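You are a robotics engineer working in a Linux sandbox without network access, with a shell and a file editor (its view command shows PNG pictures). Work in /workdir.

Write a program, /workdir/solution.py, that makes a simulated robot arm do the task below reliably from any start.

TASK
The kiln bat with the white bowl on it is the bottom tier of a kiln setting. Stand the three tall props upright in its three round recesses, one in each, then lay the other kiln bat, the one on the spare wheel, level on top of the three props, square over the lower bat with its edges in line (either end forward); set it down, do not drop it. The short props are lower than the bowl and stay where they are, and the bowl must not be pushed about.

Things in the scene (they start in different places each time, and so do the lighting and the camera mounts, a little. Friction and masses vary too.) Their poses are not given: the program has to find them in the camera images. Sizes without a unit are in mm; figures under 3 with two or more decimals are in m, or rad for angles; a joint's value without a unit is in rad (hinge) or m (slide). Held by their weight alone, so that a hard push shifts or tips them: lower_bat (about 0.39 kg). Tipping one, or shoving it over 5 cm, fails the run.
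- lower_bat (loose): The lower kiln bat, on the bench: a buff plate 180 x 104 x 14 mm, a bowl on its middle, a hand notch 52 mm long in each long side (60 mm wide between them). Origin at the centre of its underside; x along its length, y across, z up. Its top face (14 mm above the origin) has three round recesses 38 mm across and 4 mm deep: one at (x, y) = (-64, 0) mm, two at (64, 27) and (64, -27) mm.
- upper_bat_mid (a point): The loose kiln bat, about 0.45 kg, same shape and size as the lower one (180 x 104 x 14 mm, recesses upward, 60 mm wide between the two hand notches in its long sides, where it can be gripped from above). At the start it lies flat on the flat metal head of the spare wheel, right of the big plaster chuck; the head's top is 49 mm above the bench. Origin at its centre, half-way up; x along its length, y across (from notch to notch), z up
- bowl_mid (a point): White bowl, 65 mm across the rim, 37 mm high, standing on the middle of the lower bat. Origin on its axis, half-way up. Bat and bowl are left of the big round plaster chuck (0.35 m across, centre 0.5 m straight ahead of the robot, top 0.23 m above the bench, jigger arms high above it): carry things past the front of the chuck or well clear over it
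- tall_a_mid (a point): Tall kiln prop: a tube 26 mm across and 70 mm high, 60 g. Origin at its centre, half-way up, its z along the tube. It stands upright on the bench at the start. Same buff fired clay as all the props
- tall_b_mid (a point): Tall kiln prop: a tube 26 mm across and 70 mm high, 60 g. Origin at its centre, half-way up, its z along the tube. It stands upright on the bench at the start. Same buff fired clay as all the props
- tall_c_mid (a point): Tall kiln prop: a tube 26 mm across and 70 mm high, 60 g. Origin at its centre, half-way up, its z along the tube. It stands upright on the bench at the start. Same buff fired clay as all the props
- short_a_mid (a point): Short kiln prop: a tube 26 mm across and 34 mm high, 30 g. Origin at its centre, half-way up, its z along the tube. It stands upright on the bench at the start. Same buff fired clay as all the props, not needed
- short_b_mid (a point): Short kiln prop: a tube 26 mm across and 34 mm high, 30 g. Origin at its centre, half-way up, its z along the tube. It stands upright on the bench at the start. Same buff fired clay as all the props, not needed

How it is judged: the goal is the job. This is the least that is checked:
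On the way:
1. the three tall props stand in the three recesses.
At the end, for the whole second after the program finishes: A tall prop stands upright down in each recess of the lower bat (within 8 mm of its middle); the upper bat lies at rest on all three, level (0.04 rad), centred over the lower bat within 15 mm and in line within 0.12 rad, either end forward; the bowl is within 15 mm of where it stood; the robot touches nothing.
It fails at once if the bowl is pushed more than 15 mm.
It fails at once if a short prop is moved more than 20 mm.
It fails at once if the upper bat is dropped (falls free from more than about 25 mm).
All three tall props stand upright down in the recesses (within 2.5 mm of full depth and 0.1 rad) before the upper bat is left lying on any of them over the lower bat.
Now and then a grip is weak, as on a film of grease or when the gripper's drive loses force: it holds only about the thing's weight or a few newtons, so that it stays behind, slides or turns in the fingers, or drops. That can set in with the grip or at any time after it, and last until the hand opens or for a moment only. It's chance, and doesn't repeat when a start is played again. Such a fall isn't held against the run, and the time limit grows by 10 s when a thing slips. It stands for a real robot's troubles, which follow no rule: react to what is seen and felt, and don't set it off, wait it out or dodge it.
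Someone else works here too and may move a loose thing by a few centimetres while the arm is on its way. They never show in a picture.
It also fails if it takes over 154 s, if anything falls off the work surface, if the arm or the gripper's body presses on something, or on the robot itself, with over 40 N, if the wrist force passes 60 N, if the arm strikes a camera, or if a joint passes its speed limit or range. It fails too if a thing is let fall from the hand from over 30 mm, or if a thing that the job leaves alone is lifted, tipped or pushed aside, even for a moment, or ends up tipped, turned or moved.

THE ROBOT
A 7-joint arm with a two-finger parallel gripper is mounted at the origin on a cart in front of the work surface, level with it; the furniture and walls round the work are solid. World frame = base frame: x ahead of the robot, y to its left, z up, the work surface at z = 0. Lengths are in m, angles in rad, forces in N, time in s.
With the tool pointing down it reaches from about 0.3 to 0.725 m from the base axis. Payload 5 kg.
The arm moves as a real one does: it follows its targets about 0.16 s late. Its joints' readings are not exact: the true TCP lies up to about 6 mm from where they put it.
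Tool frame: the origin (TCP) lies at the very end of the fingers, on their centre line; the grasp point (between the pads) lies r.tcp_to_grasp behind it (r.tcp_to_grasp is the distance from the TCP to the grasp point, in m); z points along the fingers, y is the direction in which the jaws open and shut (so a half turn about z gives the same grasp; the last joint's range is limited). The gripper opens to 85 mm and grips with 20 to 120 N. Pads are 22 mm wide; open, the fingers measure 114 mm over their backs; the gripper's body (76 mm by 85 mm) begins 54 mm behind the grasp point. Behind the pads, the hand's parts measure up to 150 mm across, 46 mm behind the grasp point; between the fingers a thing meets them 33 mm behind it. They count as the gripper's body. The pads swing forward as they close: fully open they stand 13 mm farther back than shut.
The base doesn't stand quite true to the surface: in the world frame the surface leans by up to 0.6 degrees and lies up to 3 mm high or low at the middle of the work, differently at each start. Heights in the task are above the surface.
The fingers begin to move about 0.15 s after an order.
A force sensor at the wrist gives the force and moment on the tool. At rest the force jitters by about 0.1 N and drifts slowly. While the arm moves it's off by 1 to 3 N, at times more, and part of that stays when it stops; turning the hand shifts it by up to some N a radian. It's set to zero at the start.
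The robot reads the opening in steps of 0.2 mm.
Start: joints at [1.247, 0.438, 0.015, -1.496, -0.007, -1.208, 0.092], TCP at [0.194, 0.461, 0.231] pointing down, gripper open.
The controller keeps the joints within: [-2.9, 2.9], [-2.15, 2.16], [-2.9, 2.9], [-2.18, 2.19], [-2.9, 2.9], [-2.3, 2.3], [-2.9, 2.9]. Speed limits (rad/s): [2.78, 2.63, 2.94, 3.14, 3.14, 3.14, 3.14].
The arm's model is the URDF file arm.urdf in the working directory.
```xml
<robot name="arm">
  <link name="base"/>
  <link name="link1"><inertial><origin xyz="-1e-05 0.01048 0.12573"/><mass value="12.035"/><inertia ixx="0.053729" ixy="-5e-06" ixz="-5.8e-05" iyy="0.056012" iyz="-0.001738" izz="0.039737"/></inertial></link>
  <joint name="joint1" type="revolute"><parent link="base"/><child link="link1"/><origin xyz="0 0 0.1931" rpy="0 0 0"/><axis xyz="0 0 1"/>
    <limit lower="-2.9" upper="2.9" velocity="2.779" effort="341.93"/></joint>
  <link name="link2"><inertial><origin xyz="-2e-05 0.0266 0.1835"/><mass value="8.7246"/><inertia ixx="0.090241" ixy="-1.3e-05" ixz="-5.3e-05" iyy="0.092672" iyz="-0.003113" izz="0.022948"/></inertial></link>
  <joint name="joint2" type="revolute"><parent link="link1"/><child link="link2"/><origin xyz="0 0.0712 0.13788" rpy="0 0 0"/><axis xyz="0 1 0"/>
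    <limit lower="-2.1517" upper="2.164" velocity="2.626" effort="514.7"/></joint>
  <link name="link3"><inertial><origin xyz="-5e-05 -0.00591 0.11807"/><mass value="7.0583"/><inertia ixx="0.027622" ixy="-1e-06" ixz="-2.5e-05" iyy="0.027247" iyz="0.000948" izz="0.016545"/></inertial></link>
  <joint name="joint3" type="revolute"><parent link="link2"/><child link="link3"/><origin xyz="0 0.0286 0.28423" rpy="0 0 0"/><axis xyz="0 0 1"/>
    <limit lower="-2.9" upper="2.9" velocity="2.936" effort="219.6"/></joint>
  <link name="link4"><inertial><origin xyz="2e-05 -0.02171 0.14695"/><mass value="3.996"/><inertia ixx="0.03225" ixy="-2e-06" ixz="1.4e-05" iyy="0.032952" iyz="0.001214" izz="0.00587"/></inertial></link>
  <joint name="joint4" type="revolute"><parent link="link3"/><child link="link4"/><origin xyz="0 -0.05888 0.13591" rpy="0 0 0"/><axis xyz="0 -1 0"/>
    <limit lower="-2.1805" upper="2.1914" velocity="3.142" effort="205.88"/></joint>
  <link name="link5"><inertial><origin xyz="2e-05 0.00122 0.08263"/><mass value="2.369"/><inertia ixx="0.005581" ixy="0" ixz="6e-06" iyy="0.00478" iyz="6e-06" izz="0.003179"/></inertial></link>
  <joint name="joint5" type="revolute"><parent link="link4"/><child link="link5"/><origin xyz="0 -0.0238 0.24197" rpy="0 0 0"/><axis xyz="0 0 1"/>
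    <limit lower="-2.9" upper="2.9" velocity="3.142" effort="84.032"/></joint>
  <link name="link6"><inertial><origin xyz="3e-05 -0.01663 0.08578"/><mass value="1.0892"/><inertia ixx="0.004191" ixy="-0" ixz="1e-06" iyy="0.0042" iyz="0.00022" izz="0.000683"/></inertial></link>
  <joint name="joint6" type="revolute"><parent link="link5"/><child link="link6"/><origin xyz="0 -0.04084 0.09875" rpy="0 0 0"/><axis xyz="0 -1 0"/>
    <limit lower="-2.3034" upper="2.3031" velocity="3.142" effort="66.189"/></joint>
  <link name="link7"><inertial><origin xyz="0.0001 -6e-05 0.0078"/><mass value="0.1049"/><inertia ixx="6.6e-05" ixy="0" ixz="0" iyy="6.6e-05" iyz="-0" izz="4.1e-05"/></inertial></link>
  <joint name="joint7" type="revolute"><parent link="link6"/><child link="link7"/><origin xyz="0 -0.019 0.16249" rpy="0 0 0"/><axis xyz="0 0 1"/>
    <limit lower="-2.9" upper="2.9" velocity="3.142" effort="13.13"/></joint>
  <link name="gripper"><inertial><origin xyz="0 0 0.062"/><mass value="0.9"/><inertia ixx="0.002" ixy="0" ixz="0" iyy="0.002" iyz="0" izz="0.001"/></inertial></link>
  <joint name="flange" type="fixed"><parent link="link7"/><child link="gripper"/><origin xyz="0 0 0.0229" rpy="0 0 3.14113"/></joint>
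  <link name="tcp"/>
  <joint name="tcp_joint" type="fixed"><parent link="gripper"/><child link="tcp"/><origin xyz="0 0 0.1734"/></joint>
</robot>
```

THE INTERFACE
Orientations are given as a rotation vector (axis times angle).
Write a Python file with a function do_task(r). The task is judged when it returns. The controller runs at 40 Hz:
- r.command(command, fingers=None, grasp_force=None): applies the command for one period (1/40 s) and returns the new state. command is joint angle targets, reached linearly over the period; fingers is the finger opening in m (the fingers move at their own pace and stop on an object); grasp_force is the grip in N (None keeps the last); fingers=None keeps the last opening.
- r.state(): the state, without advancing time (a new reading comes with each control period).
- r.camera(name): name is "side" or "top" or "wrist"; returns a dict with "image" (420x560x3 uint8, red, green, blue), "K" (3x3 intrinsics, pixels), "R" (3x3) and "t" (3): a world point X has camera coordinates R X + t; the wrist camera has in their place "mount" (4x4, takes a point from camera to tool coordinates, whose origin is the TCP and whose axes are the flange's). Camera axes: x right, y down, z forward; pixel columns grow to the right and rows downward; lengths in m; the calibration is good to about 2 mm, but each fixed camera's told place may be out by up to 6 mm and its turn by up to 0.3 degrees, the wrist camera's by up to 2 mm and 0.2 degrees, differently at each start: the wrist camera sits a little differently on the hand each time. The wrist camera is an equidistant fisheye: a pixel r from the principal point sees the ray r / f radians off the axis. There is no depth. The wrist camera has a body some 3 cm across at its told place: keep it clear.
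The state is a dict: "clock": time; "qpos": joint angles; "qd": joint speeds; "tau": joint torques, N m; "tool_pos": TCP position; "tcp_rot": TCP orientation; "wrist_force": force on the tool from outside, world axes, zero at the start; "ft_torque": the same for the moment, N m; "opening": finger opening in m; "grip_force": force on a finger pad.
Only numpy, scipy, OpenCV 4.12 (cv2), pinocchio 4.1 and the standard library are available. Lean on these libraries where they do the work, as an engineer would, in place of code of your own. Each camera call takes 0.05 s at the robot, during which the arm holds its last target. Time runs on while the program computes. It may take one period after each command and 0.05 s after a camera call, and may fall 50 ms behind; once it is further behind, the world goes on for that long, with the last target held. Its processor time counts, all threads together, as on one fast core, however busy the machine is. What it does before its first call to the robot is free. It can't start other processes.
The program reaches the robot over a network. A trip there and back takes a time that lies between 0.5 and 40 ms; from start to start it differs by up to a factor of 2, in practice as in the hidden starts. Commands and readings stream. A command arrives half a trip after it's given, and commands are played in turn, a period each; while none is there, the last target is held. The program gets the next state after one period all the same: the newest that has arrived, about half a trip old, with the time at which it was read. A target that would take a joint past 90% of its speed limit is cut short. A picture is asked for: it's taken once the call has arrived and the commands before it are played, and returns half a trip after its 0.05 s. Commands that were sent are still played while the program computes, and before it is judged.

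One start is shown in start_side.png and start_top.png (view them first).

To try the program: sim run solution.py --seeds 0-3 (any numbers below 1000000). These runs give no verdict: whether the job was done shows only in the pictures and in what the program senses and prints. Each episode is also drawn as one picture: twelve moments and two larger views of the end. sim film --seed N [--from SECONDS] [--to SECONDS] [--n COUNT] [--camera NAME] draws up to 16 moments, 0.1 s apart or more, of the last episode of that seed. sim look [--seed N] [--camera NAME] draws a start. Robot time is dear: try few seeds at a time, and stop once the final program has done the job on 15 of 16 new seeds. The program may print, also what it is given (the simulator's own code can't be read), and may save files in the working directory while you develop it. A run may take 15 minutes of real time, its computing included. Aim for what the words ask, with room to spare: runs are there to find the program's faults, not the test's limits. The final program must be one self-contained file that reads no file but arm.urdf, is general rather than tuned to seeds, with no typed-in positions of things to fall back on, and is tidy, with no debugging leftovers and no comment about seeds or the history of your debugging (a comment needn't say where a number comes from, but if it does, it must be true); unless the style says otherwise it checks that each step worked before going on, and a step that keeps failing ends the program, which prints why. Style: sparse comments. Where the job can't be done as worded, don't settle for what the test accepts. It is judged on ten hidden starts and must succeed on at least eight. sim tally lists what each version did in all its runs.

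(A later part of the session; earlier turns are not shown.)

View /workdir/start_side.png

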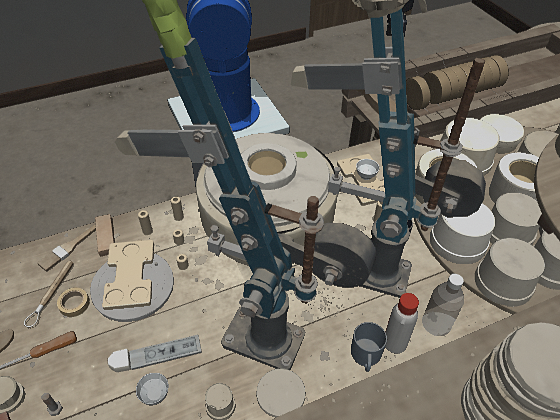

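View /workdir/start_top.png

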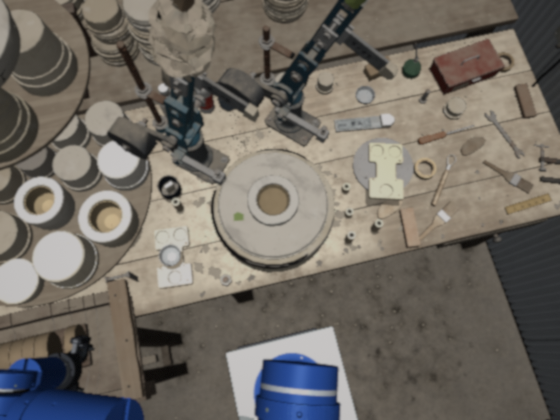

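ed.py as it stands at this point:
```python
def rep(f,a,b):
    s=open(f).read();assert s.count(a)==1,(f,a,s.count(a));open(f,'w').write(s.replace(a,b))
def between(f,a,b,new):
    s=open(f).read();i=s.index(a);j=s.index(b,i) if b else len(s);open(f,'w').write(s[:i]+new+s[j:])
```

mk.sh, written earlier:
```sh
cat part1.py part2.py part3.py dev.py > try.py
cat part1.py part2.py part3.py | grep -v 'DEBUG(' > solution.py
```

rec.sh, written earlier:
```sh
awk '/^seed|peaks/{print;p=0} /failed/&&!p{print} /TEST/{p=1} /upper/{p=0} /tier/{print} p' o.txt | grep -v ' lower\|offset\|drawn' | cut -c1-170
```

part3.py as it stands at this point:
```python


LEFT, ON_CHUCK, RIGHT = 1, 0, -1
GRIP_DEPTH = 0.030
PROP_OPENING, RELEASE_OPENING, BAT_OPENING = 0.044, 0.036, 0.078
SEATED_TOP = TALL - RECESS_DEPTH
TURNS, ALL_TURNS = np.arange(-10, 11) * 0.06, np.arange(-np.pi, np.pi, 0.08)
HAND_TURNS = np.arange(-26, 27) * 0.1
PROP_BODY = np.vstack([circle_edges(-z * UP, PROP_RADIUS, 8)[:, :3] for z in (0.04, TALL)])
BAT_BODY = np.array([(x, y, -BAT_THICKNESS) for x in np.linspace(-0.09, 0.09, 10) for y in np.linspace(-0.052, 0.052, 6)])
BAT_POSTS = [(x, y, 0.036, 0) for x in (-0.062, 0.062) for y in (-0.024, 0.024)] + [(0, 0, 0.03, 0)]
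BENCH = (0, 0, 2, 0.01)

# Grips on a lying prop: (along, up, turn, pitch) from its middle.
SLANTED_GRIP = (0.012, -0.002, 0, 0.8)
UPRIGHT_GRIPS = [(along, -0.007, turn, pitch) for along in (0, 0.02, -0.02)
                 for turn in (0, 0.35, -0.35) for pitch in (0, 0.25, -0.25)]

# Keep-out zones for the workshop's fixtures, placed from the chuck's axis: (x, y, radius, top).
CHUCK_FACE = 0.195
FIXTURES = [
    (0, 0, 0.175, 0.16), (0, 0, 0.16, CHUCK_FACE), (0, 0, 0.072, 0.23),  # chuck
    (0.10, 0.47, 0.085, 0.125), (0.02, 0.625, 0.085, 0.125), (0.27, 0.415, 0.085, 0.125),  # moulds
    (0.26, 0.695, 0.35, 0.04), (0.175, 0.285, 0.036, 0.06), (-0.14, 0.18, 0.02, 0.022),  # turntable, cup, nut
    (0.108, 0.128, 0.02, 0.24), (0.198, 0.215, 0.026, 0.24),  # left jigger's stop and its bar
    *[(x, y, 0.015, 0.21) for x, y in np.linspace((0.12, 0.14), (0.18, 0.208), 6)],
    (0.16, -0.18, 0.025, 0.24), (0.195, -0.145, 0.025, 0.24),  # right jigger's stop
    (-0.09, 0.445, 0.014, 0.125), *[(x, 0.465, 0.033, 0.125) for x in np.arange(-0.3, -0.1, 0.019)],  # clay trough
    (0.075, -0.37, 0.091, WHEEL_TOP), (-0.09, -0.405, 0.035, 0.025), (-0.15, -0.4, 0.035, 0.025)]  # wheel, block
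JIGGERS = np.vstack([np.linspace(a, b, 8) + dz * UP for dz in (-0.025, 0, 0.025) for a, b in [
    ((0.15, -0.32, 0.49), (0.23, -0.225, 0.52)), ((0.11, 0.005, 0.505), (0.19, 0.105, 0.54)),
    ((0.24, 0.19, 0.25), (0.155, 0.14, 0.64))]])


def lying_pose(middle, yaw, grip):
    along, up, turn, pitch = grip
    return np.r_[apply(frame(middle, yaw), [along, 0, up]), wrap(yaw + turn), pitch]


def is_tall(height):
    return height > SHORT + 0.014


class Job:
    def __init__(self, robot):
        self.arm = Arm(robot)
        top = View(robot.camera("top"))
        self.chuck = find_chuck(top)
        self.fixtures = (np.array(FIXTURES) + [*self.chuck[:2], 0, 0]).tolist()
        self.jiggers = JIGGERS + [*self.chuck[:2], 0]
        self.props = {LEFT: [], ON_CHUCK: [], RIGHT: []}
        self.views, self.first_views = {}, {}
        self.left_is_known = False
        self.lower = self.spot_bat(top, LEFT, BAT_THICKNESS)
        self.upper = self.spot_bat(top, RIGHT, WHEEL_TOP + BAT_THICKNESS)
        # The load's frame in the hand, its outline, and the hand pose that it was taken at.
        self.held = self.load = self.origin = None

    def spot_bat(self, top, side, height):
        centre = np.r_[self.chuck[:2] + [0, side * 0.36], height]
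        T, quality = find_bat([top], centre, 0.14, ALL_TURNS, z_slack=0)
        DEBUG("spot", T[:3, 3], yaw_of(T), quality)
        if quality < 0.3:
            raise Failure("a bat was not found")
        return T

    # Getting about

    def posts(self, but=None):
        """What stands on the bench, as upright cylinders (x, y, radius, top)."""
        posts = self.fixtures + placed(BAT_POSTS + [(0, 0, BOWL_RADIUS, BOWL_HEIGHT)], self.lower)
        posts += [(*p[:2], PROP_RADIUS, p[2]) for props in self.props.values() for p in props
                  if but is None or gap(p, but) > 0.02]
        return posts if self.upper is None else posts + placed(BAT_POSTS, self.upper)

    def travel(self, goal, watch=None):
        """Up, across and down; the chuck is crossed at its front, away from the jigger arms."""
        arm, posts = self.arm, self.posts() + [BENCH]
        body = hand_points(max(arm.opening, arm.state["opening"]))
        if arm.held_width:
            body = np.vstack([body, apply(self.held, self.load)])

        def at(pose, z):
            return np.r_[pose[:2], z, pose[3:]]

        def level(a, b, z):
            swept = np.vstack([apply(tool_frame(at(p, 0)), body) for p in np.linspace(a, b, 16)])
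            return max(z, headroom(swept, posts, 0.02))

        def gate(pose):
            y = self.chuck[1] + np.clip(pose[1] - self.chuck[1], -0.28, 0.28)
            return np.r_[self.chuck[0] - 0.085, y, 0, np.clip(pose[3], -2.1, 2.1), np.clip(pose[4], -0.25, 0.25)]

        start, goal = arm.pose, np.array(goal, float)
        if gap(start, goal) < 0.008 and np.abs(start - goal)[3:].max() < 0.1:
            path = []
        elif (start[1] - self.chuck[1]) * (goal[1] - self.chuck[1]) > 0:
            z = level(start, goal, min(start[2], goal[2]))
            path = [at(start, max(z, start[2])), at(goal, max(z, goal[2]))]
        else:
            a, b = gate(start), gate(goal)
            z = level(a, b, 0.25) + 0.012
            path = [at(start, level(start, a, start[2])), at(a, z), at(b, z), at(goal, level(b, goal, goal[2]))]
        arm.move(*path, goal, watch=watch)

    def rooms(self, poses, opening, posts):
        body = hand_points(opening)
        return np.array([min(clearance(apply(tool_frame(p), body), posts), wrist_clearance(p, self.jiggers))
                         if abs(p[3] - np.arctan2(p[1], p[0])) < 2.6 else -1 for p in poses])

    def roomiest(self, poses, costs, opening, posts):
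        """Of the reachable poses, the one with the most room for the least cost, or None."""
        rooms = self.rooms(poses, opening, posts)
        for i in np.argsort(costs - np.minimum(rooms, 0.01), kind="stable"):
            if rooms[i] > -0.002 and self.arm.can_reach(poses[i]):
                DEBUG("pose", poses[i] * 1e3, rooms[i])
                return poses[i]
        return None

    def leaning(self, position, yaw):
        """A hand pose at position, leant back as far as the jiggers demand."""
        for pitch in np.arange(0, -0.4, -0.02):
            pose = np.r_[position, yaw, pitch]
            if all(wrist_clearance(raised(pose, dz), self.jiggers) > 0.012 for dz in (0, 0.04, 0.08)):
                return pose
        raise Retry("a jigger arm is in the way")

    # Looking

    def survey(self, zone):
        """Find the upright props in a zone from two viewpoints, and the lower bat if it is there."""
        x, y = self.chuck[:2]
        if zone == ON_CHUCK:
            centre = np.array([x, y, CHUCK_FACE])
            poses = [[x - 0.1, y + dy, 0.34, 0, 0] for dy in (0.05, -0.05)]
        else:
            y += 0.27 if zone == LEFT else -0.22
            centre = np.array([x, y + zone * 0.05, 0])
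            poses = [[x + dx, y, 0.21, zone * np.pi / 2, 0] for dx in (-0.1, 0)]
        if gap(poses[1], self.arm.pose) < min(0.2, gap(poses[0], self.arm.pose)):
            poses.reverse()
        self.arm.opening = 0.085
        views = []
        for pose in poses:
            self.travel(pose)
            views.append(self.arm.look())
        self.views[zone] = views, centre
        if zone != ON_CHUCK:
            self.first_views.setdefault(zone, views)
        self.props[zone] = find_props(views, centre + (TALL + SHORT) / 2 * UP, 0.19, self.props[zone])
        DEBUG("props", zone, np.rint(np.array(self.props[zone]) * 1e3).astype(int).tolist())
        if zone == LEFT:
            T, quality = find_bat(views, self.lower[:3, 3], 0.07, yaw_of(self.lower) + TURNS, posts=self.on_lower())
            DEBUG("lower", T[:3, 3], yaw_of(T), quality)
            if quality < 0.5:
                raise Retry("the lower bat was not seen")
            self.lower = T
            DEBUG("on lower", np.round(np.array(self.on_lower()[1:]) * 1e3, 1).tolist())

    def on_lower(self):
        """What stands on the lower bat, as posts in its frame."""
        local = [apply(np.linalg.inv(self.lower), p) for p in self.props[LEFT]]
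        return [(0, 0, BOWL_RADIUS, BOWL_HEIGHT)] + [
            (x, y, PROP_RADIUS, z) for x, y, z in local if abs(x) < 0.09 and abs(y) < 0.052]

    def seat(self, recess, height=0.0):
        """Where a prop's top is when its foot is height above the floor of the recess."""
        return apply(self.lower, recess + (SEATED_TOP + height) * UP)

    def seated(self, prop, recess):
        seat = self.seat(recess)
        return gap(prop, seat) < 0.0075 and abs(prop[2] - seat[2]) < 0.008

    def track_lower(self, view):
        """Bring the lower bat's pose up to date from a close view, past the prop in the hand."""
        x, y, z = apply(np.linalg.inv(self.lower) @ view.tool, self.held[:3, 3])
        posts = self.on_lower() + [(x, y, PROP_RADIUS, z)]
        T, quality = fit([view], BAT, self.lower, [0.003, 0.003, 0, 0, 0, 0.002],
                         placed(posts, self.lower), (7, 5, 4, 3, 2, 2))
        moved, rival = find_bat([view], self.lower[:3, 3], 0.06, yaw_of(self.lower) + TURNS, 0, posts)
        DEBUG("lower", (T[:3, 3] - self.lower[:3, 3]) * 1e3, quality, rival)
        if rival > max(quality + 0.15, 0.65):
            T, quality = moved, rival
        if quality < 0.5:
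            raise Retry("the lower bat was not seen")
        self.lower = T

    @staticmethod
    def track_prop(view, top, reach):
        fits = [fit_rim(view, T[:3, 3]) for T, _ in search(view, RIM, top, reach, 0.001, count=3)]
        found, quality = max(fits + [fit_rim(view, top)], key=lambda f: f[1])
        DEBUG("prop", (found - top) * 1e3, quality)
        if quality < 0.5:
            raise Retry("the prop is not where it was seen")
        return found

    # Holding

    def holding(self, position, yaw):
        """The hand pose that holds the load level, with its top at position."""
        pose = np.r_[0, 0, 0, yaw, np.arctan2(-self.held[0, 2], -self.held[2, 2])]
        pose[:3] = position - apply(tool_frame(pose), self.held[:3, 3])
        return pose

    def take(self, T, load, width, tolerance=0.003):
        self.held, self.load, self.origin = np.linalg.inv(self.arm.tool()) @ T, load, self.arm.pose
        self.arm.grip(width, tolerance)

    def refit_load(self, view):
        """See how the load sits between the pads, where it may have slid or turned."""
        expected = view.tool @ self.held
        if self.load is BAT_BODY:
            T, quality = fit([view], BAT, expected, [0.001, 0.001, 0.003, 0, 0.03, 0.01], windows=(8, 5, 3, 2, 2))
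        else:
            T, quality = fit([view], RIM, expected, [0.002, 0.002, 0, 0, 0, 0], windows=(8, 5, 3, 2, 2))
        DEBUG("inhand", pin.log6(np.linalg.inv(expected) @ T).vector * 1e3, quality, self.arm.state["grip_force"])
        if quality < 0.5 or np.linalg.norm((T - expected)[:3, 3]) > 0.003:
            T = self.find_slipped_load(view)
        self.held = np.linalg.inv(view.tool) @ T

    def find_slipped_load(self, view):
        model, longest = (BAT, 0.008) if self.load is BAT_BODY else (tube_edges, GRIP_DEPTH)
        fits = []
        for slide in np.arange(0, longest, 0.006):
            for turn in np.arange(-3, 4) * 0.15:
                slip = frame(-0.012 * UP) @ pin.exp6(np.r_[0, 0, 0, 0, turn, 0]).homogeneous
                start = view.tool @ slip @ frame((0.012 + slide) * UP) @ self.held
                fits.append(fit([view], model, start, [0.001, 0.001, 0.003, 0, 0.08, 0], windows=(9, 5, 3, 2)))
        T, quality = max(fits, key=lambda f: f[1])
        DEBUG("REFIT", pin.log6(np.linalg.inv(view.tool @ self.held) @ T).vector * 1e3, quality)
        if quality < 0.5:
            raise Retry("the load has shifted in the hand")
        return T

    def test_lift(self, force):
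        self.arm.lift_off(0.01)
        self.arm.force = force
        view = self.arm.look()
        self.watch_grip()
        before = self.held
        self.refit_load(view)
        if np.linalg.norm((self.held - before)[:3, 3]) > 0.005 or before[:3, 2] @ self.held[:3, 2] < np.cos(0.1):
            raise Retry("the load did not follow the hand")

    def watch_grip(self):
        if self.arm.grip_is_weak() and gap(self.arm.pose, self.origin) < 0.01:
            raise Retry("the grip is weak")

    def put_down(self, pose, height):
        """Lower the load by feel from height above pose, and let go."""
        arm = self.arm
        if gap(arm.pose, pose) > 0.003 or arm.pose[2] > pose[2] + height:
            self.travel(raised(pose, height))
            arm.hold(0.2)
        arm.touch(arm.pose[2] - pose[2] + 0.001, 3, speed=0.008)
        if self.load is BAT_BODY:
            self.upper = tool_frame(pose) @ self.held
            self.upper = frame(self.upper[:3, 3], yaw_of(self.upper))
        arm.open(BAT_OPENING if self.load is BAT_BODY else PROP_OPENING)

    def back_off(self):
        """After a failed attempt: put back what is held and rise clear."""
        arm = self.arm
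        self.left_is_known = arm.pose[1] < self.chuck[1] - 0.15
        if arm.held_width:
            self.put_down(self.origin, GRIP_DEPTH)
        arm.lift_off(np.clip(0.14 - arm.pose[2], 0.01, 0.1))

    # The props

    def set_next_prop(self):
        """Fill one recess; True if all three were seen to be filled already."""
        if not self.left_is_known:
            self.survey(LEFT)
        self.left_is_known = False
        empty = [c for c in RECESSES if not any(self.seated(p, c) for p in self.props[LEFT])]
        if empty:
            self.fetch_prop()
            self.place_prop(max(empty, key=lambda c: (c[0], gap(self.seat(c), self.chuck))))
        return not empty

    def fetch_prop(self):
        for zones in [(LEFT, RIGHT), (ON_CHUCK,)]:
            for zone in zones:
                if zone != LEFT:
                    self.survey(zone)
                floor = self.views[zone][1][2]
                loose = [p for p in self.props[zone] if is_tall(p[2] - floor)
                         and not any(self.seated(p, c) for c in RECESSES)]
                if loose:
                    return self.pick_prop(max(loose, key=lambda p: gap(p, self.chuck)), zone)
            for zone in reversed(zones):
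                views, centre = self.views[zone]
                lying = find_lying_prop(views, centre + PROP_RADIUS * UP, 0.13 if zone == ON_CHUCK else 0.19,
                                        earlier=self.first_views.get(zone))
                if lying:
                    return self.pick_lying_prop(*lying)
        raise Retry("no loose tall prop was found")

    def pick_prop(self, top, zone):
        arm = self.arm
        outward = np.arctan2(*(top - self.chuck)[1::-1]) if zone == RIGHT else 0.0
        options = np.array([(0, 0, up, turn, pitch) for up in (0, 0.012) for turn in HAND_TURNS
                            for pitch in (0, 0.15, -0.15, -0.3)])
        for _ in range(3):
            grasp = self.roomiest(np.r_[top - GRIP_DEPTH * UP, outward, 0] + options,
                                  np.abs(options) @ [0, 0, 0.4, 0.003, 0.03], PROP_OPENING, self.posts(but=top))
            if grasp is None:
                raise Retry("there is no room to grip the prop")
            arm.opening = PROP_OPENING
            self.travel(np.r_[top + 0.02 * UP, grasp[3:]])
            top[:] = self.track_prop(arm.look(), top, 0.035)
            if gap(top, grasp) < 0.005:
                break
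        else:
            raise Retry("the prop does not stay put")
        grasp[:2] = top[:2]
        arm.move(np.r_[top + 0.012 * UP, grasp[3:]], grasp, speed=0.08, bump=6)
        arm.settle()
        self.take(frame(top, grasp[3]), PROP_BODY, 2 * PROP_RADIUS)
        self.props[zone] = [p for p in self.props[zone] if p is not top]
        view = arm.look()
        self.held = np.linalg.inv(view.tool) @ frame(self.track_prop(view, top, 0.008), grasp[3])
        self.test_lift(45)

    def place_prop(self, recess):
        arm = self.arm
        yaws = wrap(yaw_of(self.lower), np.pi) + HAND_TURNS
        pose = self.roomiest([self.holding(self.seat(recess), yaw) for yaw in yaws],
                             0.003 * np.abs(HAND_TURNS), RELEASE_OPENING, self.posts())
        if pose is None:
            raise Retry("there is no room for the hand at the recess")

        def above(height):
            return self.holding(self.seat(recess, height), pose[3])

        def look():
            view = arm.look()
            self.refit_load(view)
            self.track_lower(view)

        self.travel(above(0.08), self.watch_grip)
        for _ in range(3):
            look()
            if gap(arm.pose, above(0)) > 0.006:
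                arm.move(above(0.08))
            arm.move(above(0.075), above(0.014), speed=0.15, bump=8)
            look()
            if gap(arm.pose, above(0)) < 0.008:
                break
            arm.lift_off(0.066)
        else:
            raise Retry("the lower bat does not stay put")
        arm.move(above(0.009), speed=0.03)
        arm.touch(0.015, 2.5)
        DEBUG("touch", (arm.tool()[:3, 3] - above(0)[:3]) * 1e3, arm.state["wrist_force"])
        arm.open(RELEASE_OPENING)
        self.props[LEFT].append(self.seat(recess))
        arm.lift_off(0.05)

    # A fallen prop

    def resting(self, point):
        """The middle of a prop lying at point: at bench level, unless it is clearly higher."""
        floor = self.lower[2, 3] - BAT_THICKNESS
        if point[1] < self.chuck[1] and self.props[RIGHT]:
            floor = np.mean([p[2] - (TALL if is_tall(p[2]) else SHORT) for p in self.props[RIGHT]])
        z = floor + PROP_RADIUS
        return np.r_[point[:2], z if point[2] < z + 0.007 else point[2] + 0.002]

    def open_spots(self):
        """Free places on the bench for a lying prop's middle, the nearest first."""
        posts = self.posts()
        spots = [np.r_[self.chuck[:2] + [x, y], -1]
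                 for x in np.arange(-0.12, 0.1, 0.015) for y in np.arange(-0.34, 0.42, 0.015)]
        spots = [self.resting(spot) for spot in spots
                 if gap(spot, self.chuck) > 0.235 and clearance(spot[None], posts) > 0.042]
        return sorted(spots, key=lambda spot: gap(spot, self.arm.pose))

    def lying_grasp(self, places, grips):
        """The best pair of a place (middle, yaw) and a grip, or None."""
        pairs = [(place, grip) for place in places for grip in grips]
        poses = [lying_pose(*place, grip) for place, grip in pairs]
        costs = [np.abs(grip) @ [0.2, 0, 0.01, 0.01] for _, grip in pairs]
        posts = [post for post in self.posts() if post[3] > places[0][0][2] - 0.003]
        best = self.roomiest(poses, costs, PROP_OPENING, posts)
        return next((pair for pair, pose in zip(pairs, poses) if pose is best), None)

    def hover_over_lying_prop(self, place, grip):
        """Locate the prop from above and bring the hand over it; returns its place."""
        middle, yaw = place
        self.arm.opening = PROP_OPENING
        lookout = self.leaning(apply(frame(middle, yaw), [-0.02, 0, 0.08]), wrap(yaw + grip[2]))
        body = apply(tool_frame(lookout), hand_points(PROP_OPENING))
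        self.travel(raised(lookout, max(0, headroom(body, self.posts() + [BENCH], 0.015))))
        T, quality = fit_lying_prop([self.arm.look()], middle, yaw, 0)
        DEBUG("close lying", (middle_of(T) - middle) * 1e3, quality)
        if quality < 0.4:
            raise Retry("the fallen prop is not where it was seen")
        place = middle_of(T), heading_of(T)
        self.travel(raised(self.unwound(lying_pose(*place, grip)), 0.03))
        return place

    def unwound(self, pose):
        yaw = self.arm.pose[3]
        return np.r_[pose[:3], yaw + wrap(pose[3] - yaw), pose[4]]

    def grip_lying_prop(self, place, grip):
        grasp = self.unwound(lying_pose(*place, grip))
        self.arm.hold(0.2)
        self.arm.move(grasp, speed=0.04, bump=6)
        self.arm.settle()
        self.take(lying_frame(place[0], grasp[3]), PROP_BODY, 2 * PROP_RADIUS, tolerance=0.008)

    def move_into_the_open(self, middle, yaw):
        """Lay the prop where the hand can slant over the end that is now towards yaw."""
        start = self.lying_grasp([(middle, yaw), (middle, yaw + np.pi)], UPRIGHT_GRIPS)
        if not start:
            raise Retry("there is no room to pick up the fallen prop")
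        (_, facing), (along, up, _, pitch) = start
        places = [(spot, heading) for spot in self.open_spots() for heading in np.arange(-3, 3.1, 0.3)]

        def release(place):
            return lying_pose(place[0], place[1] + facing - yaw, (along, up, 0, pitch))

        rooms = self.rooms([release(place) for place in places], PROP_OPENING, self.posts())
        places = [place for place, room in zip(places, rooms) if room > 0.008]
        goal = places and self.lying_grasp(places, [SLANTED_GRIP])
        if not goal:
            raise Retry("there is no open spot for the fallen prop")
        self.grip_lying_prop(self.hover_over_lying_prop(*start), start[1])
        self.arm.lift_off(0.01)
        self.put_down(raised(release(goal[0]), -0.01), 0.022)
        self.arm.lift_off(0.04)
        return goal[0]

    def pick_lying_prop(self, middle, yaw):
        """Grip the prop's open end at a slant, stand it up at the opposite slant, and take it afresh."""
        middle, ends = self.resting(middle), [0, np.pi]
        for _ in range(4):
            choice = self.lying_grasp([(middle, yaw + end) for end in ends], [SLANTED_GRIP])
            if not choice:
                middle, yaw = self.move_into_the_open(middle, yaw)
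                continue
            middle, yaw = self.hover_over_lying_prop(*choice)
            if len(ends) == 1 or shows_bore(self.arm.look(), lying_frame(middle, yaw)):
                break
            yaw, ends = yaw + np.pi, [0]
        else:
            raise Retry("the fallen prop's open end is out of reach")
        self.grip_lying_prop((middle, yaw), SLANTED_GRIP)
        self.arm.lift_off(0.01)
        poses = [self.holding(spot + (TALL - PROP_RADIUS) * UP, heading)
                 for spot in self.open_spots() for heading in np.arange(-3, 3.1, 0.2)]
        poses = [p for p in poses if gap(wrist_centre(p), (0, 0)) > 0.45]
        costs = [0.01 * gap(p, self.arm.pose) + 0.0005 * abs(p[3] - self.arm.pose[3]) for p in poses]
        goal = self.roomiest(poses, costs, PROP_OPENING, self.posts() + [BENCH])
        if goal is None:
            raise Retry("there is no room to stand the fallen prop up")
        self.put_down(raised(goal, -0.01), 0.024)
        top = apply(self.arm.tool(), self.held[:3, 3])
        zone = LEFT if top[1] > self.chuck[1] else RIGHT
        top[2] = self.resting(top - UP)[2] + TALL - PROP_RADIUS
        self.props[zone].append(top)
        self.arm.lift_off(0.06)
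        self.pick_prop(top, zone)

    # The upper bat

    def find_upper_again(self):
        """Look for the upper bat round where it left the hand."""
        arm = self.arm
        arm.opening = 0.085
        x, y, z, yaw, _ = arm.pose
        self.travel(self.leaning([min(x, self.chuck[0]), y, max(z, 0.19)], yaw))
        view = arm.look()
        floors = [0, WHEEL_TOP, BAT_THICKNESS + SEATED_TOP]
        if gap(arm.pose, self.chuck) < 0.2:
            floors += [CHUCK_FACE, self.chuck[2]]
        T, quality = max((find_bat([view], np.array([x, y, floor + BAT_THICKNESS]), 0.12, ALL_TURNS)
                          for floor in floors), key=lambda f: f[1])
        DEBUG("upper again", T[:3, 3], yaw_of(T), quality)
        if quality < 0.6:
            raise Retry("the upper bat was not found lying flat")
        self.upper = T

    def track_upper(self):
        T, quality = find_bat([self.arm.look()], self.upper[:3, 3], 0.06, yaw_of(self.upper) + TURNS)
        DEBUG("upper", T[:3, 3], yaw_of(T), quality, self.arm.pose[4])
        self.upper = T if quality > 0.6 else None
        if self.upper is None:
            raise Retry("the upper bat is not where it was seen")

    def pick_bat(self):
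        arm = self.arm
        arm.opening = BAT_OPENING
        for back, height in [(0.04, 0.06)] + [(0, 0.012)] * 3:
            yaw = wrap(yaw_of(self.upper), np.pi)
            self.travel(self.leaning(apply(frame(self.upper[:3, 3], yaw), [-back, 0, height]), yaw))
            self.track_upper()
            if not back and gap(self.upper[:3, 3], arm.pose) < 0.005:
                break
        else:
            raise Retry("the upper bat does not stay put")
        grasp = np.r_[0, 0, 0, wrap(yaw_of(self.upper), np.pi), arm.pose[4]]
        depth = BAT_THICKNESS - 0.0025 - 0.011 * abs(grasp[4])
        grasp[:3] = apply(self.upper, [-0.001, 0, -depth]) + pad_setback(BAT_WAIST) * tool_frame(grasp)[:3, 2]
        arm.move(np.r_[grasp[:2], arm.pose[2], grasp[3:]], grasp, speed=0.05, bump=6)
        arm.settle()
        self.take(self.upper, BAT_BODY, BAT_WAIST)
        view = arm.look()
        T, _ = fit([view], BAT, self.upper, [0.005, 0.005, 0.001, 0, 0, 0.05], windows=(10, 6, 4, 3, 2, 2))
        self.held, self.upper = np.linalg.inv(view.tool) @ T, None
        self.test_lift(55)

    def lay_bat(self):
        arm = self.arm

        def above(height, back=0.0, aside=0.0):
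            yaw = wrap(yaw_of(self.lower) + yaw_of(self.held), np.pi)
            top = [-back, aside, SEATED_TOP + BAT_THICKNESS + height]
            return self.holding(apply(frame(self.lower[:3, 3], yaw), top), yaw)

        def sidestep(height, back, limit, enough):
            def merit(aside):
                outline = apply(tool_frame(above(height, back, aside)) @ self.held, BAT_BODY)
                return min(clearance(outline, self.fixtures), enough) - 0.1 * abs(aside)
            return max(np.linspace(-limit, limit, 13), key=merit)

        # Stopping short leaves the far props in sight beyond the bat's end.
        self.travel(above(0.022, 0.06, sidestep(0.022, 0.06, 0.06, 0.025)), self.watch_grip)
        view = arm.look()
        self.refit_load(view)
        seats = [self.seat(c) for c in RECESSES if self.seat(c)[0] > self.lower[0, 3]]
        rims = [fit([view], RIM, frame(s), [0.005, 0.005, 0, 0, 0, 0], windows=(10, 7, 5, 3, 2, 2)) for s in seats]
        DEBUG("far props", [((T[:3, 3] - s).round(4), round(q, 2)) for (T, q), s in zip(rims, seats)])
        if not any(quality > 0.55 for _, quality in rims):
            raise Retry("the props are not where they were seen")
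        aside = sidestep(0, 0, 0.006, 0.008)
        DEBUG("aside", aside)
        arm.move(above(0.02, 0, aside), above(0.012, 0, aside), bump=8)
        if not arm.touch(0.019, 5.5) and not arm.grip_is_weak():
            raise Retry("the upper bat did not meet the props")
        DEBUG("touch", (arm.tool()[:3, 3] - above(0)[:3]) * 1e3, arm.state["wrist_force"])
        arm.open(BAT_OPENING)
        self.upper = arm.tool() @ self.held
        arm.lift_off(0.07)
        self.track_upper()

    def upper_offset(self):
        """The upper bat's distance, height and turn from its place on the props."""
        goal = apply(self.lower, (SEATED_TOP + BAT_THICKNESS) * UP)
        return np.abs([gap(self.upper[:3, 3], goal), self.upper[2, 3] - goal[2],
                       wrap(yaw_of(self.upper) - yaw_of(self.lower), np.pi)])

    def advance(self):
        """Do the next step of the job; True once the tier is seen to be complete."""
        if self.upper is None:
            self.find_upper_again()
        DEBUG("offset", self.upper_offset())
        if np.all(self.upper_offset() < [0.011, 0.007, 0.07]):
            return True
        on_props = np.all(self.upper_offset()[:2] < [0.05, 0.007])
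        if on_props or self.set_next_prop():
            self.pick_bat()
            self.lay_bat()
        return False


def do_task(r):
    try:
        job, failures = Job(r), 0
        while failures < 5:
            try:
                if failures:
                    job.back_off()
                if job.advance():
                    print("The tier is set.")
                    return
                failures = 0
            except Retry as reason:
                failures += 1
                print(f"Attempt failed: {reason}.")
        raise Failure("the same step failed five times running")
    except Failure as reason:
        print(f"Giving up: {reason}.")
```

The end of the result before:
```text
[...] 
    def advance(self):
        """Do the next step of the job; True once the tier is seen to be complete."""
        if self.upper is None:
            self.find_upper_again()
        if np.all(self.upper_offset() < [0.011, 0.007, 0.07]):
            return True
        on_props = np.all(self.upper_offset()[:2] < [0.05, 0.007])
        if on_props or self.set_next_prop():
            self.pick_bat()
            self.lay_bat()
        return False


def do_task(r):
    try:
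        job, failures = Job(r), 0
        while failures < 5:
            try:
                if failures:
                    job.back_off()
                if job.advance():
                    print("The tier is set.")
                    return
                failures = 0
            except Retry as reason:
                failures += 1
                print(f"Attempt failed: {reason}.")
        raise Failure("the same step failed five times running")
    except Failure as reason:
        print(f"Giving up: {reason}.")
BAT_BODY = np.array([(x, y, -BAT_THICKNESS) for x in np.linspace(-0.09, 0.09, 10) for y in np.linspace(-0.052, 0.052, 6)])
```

```bash
cd /workdir; python3 - <<'E'
from ed import *
rep('part3.py','-BAT_THICKNESS) for x in np.linspace(-0.09, 0.09, 10) for','-BAT_THICKNESS)\n                     for x in np.linspace(-0.09, 0.09, 10) for')
rep('part3.py','''        if self.arm.grip_is_weak() and gap(self.arm.pose, self.origin) < 0.01:''','''        """Give up a weak grip while the load can still be put straight back."""
        if self.arm.grip_is_weak() and gap(self.arm.pose, self.origin) < 0.04:''')
rep('part3.py','self.put_down(self.origin, GRIP_DEPTH)','self.put_down(self.origin, BAT_THICKNESS if self.load is BAT_BODY else GRIP_DEPTH)')
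between('part3.py','def do_task',None,'''def attempt(job):
    for tries in range(5):
        try:
            if tries:
                job.back_off()
            return job.advance()
        except Retry as reason:
            print(f"Attempt failed: {reason}.")
    raise Failure("the same step failed five times running")


def do_task(r):
    try:
        job = Job(r)
        if not any(attempt(job) for _ in range(8)):
            raise Failure("the pieces keep ending up out of place")
        distance, _, turn = job.upper_offset()
        print(f"The tier is set: the upper bat is {1000 * distance:.1f} mm and {turn:.3f} rad from square.")
    except Failure as reason:
        print(f"Giving up: {reason}.")
''')
E
cat > inj.py <<'E'

_place=Job.place_prop;_lay=Job.lay_bat
def place_prop(self, recess):
    self.n=getattr(self,'n',0)+1
    if self.n!=2: self.lower=self.lower@frame([.018,-.02 if self.n==1 else .015,0],.1)
    _place(self,recess)
def lay_bat(self):
    self.m=getattr(self,'m',0)+1
    if self.m==1:
        self.arm.open(.07); self.arm.lift_off(.03); raise Retry('TEST lost')
    if self.m==2:
        o=self.arm.touch
        def t(*a,**k):
            self.arm.move(self.arm.pose+[.016,0,0,0,0]); self.arm.touch=o; return o(*a,**k)
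        self.arm.touch=t
    _lay(self)
Job.place_prop=place_prop;Job.lay_bat=lay_bat
E
sh mk.sh; cat try.py inj.py > try3.py; cat try.py topple.py > try2.py;  sim run try3.py --seeds 16-17 > o.txt; grep -E '^seed.*:.* s|peaks|failed|Giving|REFIT|touch |Error|tier|again|on lower|offset \[0.0' o.txt | cut -c1-170; sim run try2.py --seeds 9 > o.txt; sh rec.sh | grep -v inhand
```

```text
seed 16: ran (163.79 s, 4.67 s of it while the program computed)
  peaks (forces smoothed over 0.04 s; joint_speed as a share of its limit): {'wrist_N': 20.57, 'joint_speed': 0.69}; upsets: ['tall_a was moved 20 mm at 68.1 s']
    3.8 #2 on lower []
    Attempt failed: the grip is weak.
    17.0 #7 on lower []
    Attempt failed: the grip is weak.
    30.1 #12 on lower []
    Attempt failed: the lower bat was not seen.
    48.7 #18 on lower []
    60.3 #23 touch [ 0.1882 -0.6205  0.2505] [-2.1  0.3 13.3]
    65.1 #25 on lower [[65.8, 27.0, 13.0, 66.9]]
    Attempt failed: the grip is weak.
    95.3 #37 touch [0.1 0.7 2.2] [-2.2  0.4 14.6]
    100.5 #39 on lower [[65.8, 26.6, 13.0, 66.5], [64.5, -26.3, 13.0, 66.6]]
    119.0 #46 touch [0.4 0.5 1.7] [-0.3 -1.3 17.4]
    123.3 #48 on lower [[-61.6, 1.3, 13.0, 69.3], [65.2, 26.7, 13.0, 69.2], [64.1, -26.1, 13.0, 68.8]]
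    Attempt failed: TEST lost.
    134.6 #53 upper again [ 0.5385 -0.419   0.0649] -0.0154 0.9425
    148.1 #58 touch [16.   0.1  2.4] [ 0.2 -3.9 15.3]
    150.1 #59 offset [0.0152 0.0023 0.0008]
    160.3 #64 touch [0.4 0.1 2.6] [-1.  -0.8 17. ]
    162.3 #65 offset [0.0003 0.0026 0.0023]
    The tier is set: the upper bat is 0.3 mm and 0.002 rad from square.
seed 17: ran (108.32 s, 3.49 s of it while the program computed)
  peaks (forces smoothed over 0.04 s; joint_speed as a share of its limit): {'wrist_N': 27.19, 'joint_speed': 0.67}
    3.8 #2 on lower []
    15.7 #7 touch [0.2 0.  1.6] [-0.5 -0.4 16.1]
    20.4 #9 on lower [[65.3, 26.5, 13.0, 66.5]]
    39.1 #16 touch [-0.2278  0.4452 -0.0421] [-2.2 -0.3 15.1]
    44.2 #18 on lower [[64.3, -28.5, 13.0, 66.5], [65.4, 26.2, 13.0, 66.4]]
    63.0 #25 touch [0.1 0.3 1.5] [-2.1  1.4 22.1]
    67.3 #27 on lower [[-63.0, -0.6, 13.0, 69.0], [64.3, -28.5, 13.0, 67.6], [65.1, 26.2, 13.0, 68.2]]
    Attempt failed: TEST lost.
    78.9 #32 upper again [ 0.5551 -0.4345  0.0601] -0.0827 0.9527
    92.5 #37 touch [16.2  0.2  2.3] [-1.5 -2.3  9.5]
    94.4 #38 offset [0.0153 0.0021 0.0027]
    104.9 #43 touch [ 0.3 -0.5  2.2] [-1.9 -0.2 13.6]
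    106.9 #44 offset [0.0009 0.0023 0.0023]
    The tier is set: the upper bat is 0.9 mm and 0.002 rad from square.
seed 9: ran (149.92 s, 4.91 s of it while the program computed)
  peaks (forces smoothed over 0.04 s; joint_speed as a share of its limit): {'wrist_N': 21.79, 'joint_speed': 0.69}; upsets: ['tall_a was moved 22 mm at 4.8 s']
    Attempt failed: the grip is weak.
    Attempt failed: the grip is weak.
    Attempt failed: TEST toppled.
    Attempt failed: TEST toppled.
    93.3 #36 props -1 [[547, -309, 30], [396, -358, 31]]
    93.9 #36 lying [ 0.3534 -0.2953  0.0125] 0.7889 0.2658 1.2907
    94.3 #36 lying [ 0.3535 -0.2952  0.0116] 0.7923 0.2542 1.2897
    94.8 #36 pose [  344.2  -302.8     7.5 -2450.    800. ] 0.0241
    96.5 #37 close lying [0.2 1.6 0. ] 0.7861
    98.5 #38 bore 0.6664
    101.3 #38 grip 0.0251 22.1222
    102.0 #38 pose [ 386.1 -294.8   43.1  600.  -770.2] 0.0145
    110.3 #38 pose [  384.8  -296.4    36.5 -1142.      0. ] 0.0268
    113.6 #39 prop [-4.7 -1.6  0. ] 0.7941
    113.7 #39 pose [  380.1  -298.1    36.5 -2042.      0. ] 0.0223
    115.0 #40 prop [1.7 0.4 0. ] 0.8173
    117.3 #40 grip 0.0253 21.233
    117.7 #41 prop [0.1 1.4 0. ] 0.7293
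    118.7 #42 pose [395.3 235.1  43.7 354.5  -0.7] 0.0217
    126.8 #44 touch [0.1 0.5 1.1] [ 0.1 -0.3 18.1]
    130.8 #46 props 1 [[507, 303, 76], [526, 252, 76], [398, 236, 78]]
    The tier is set: the upper bat is 0.6 mm and 0.001 rad from square.
```

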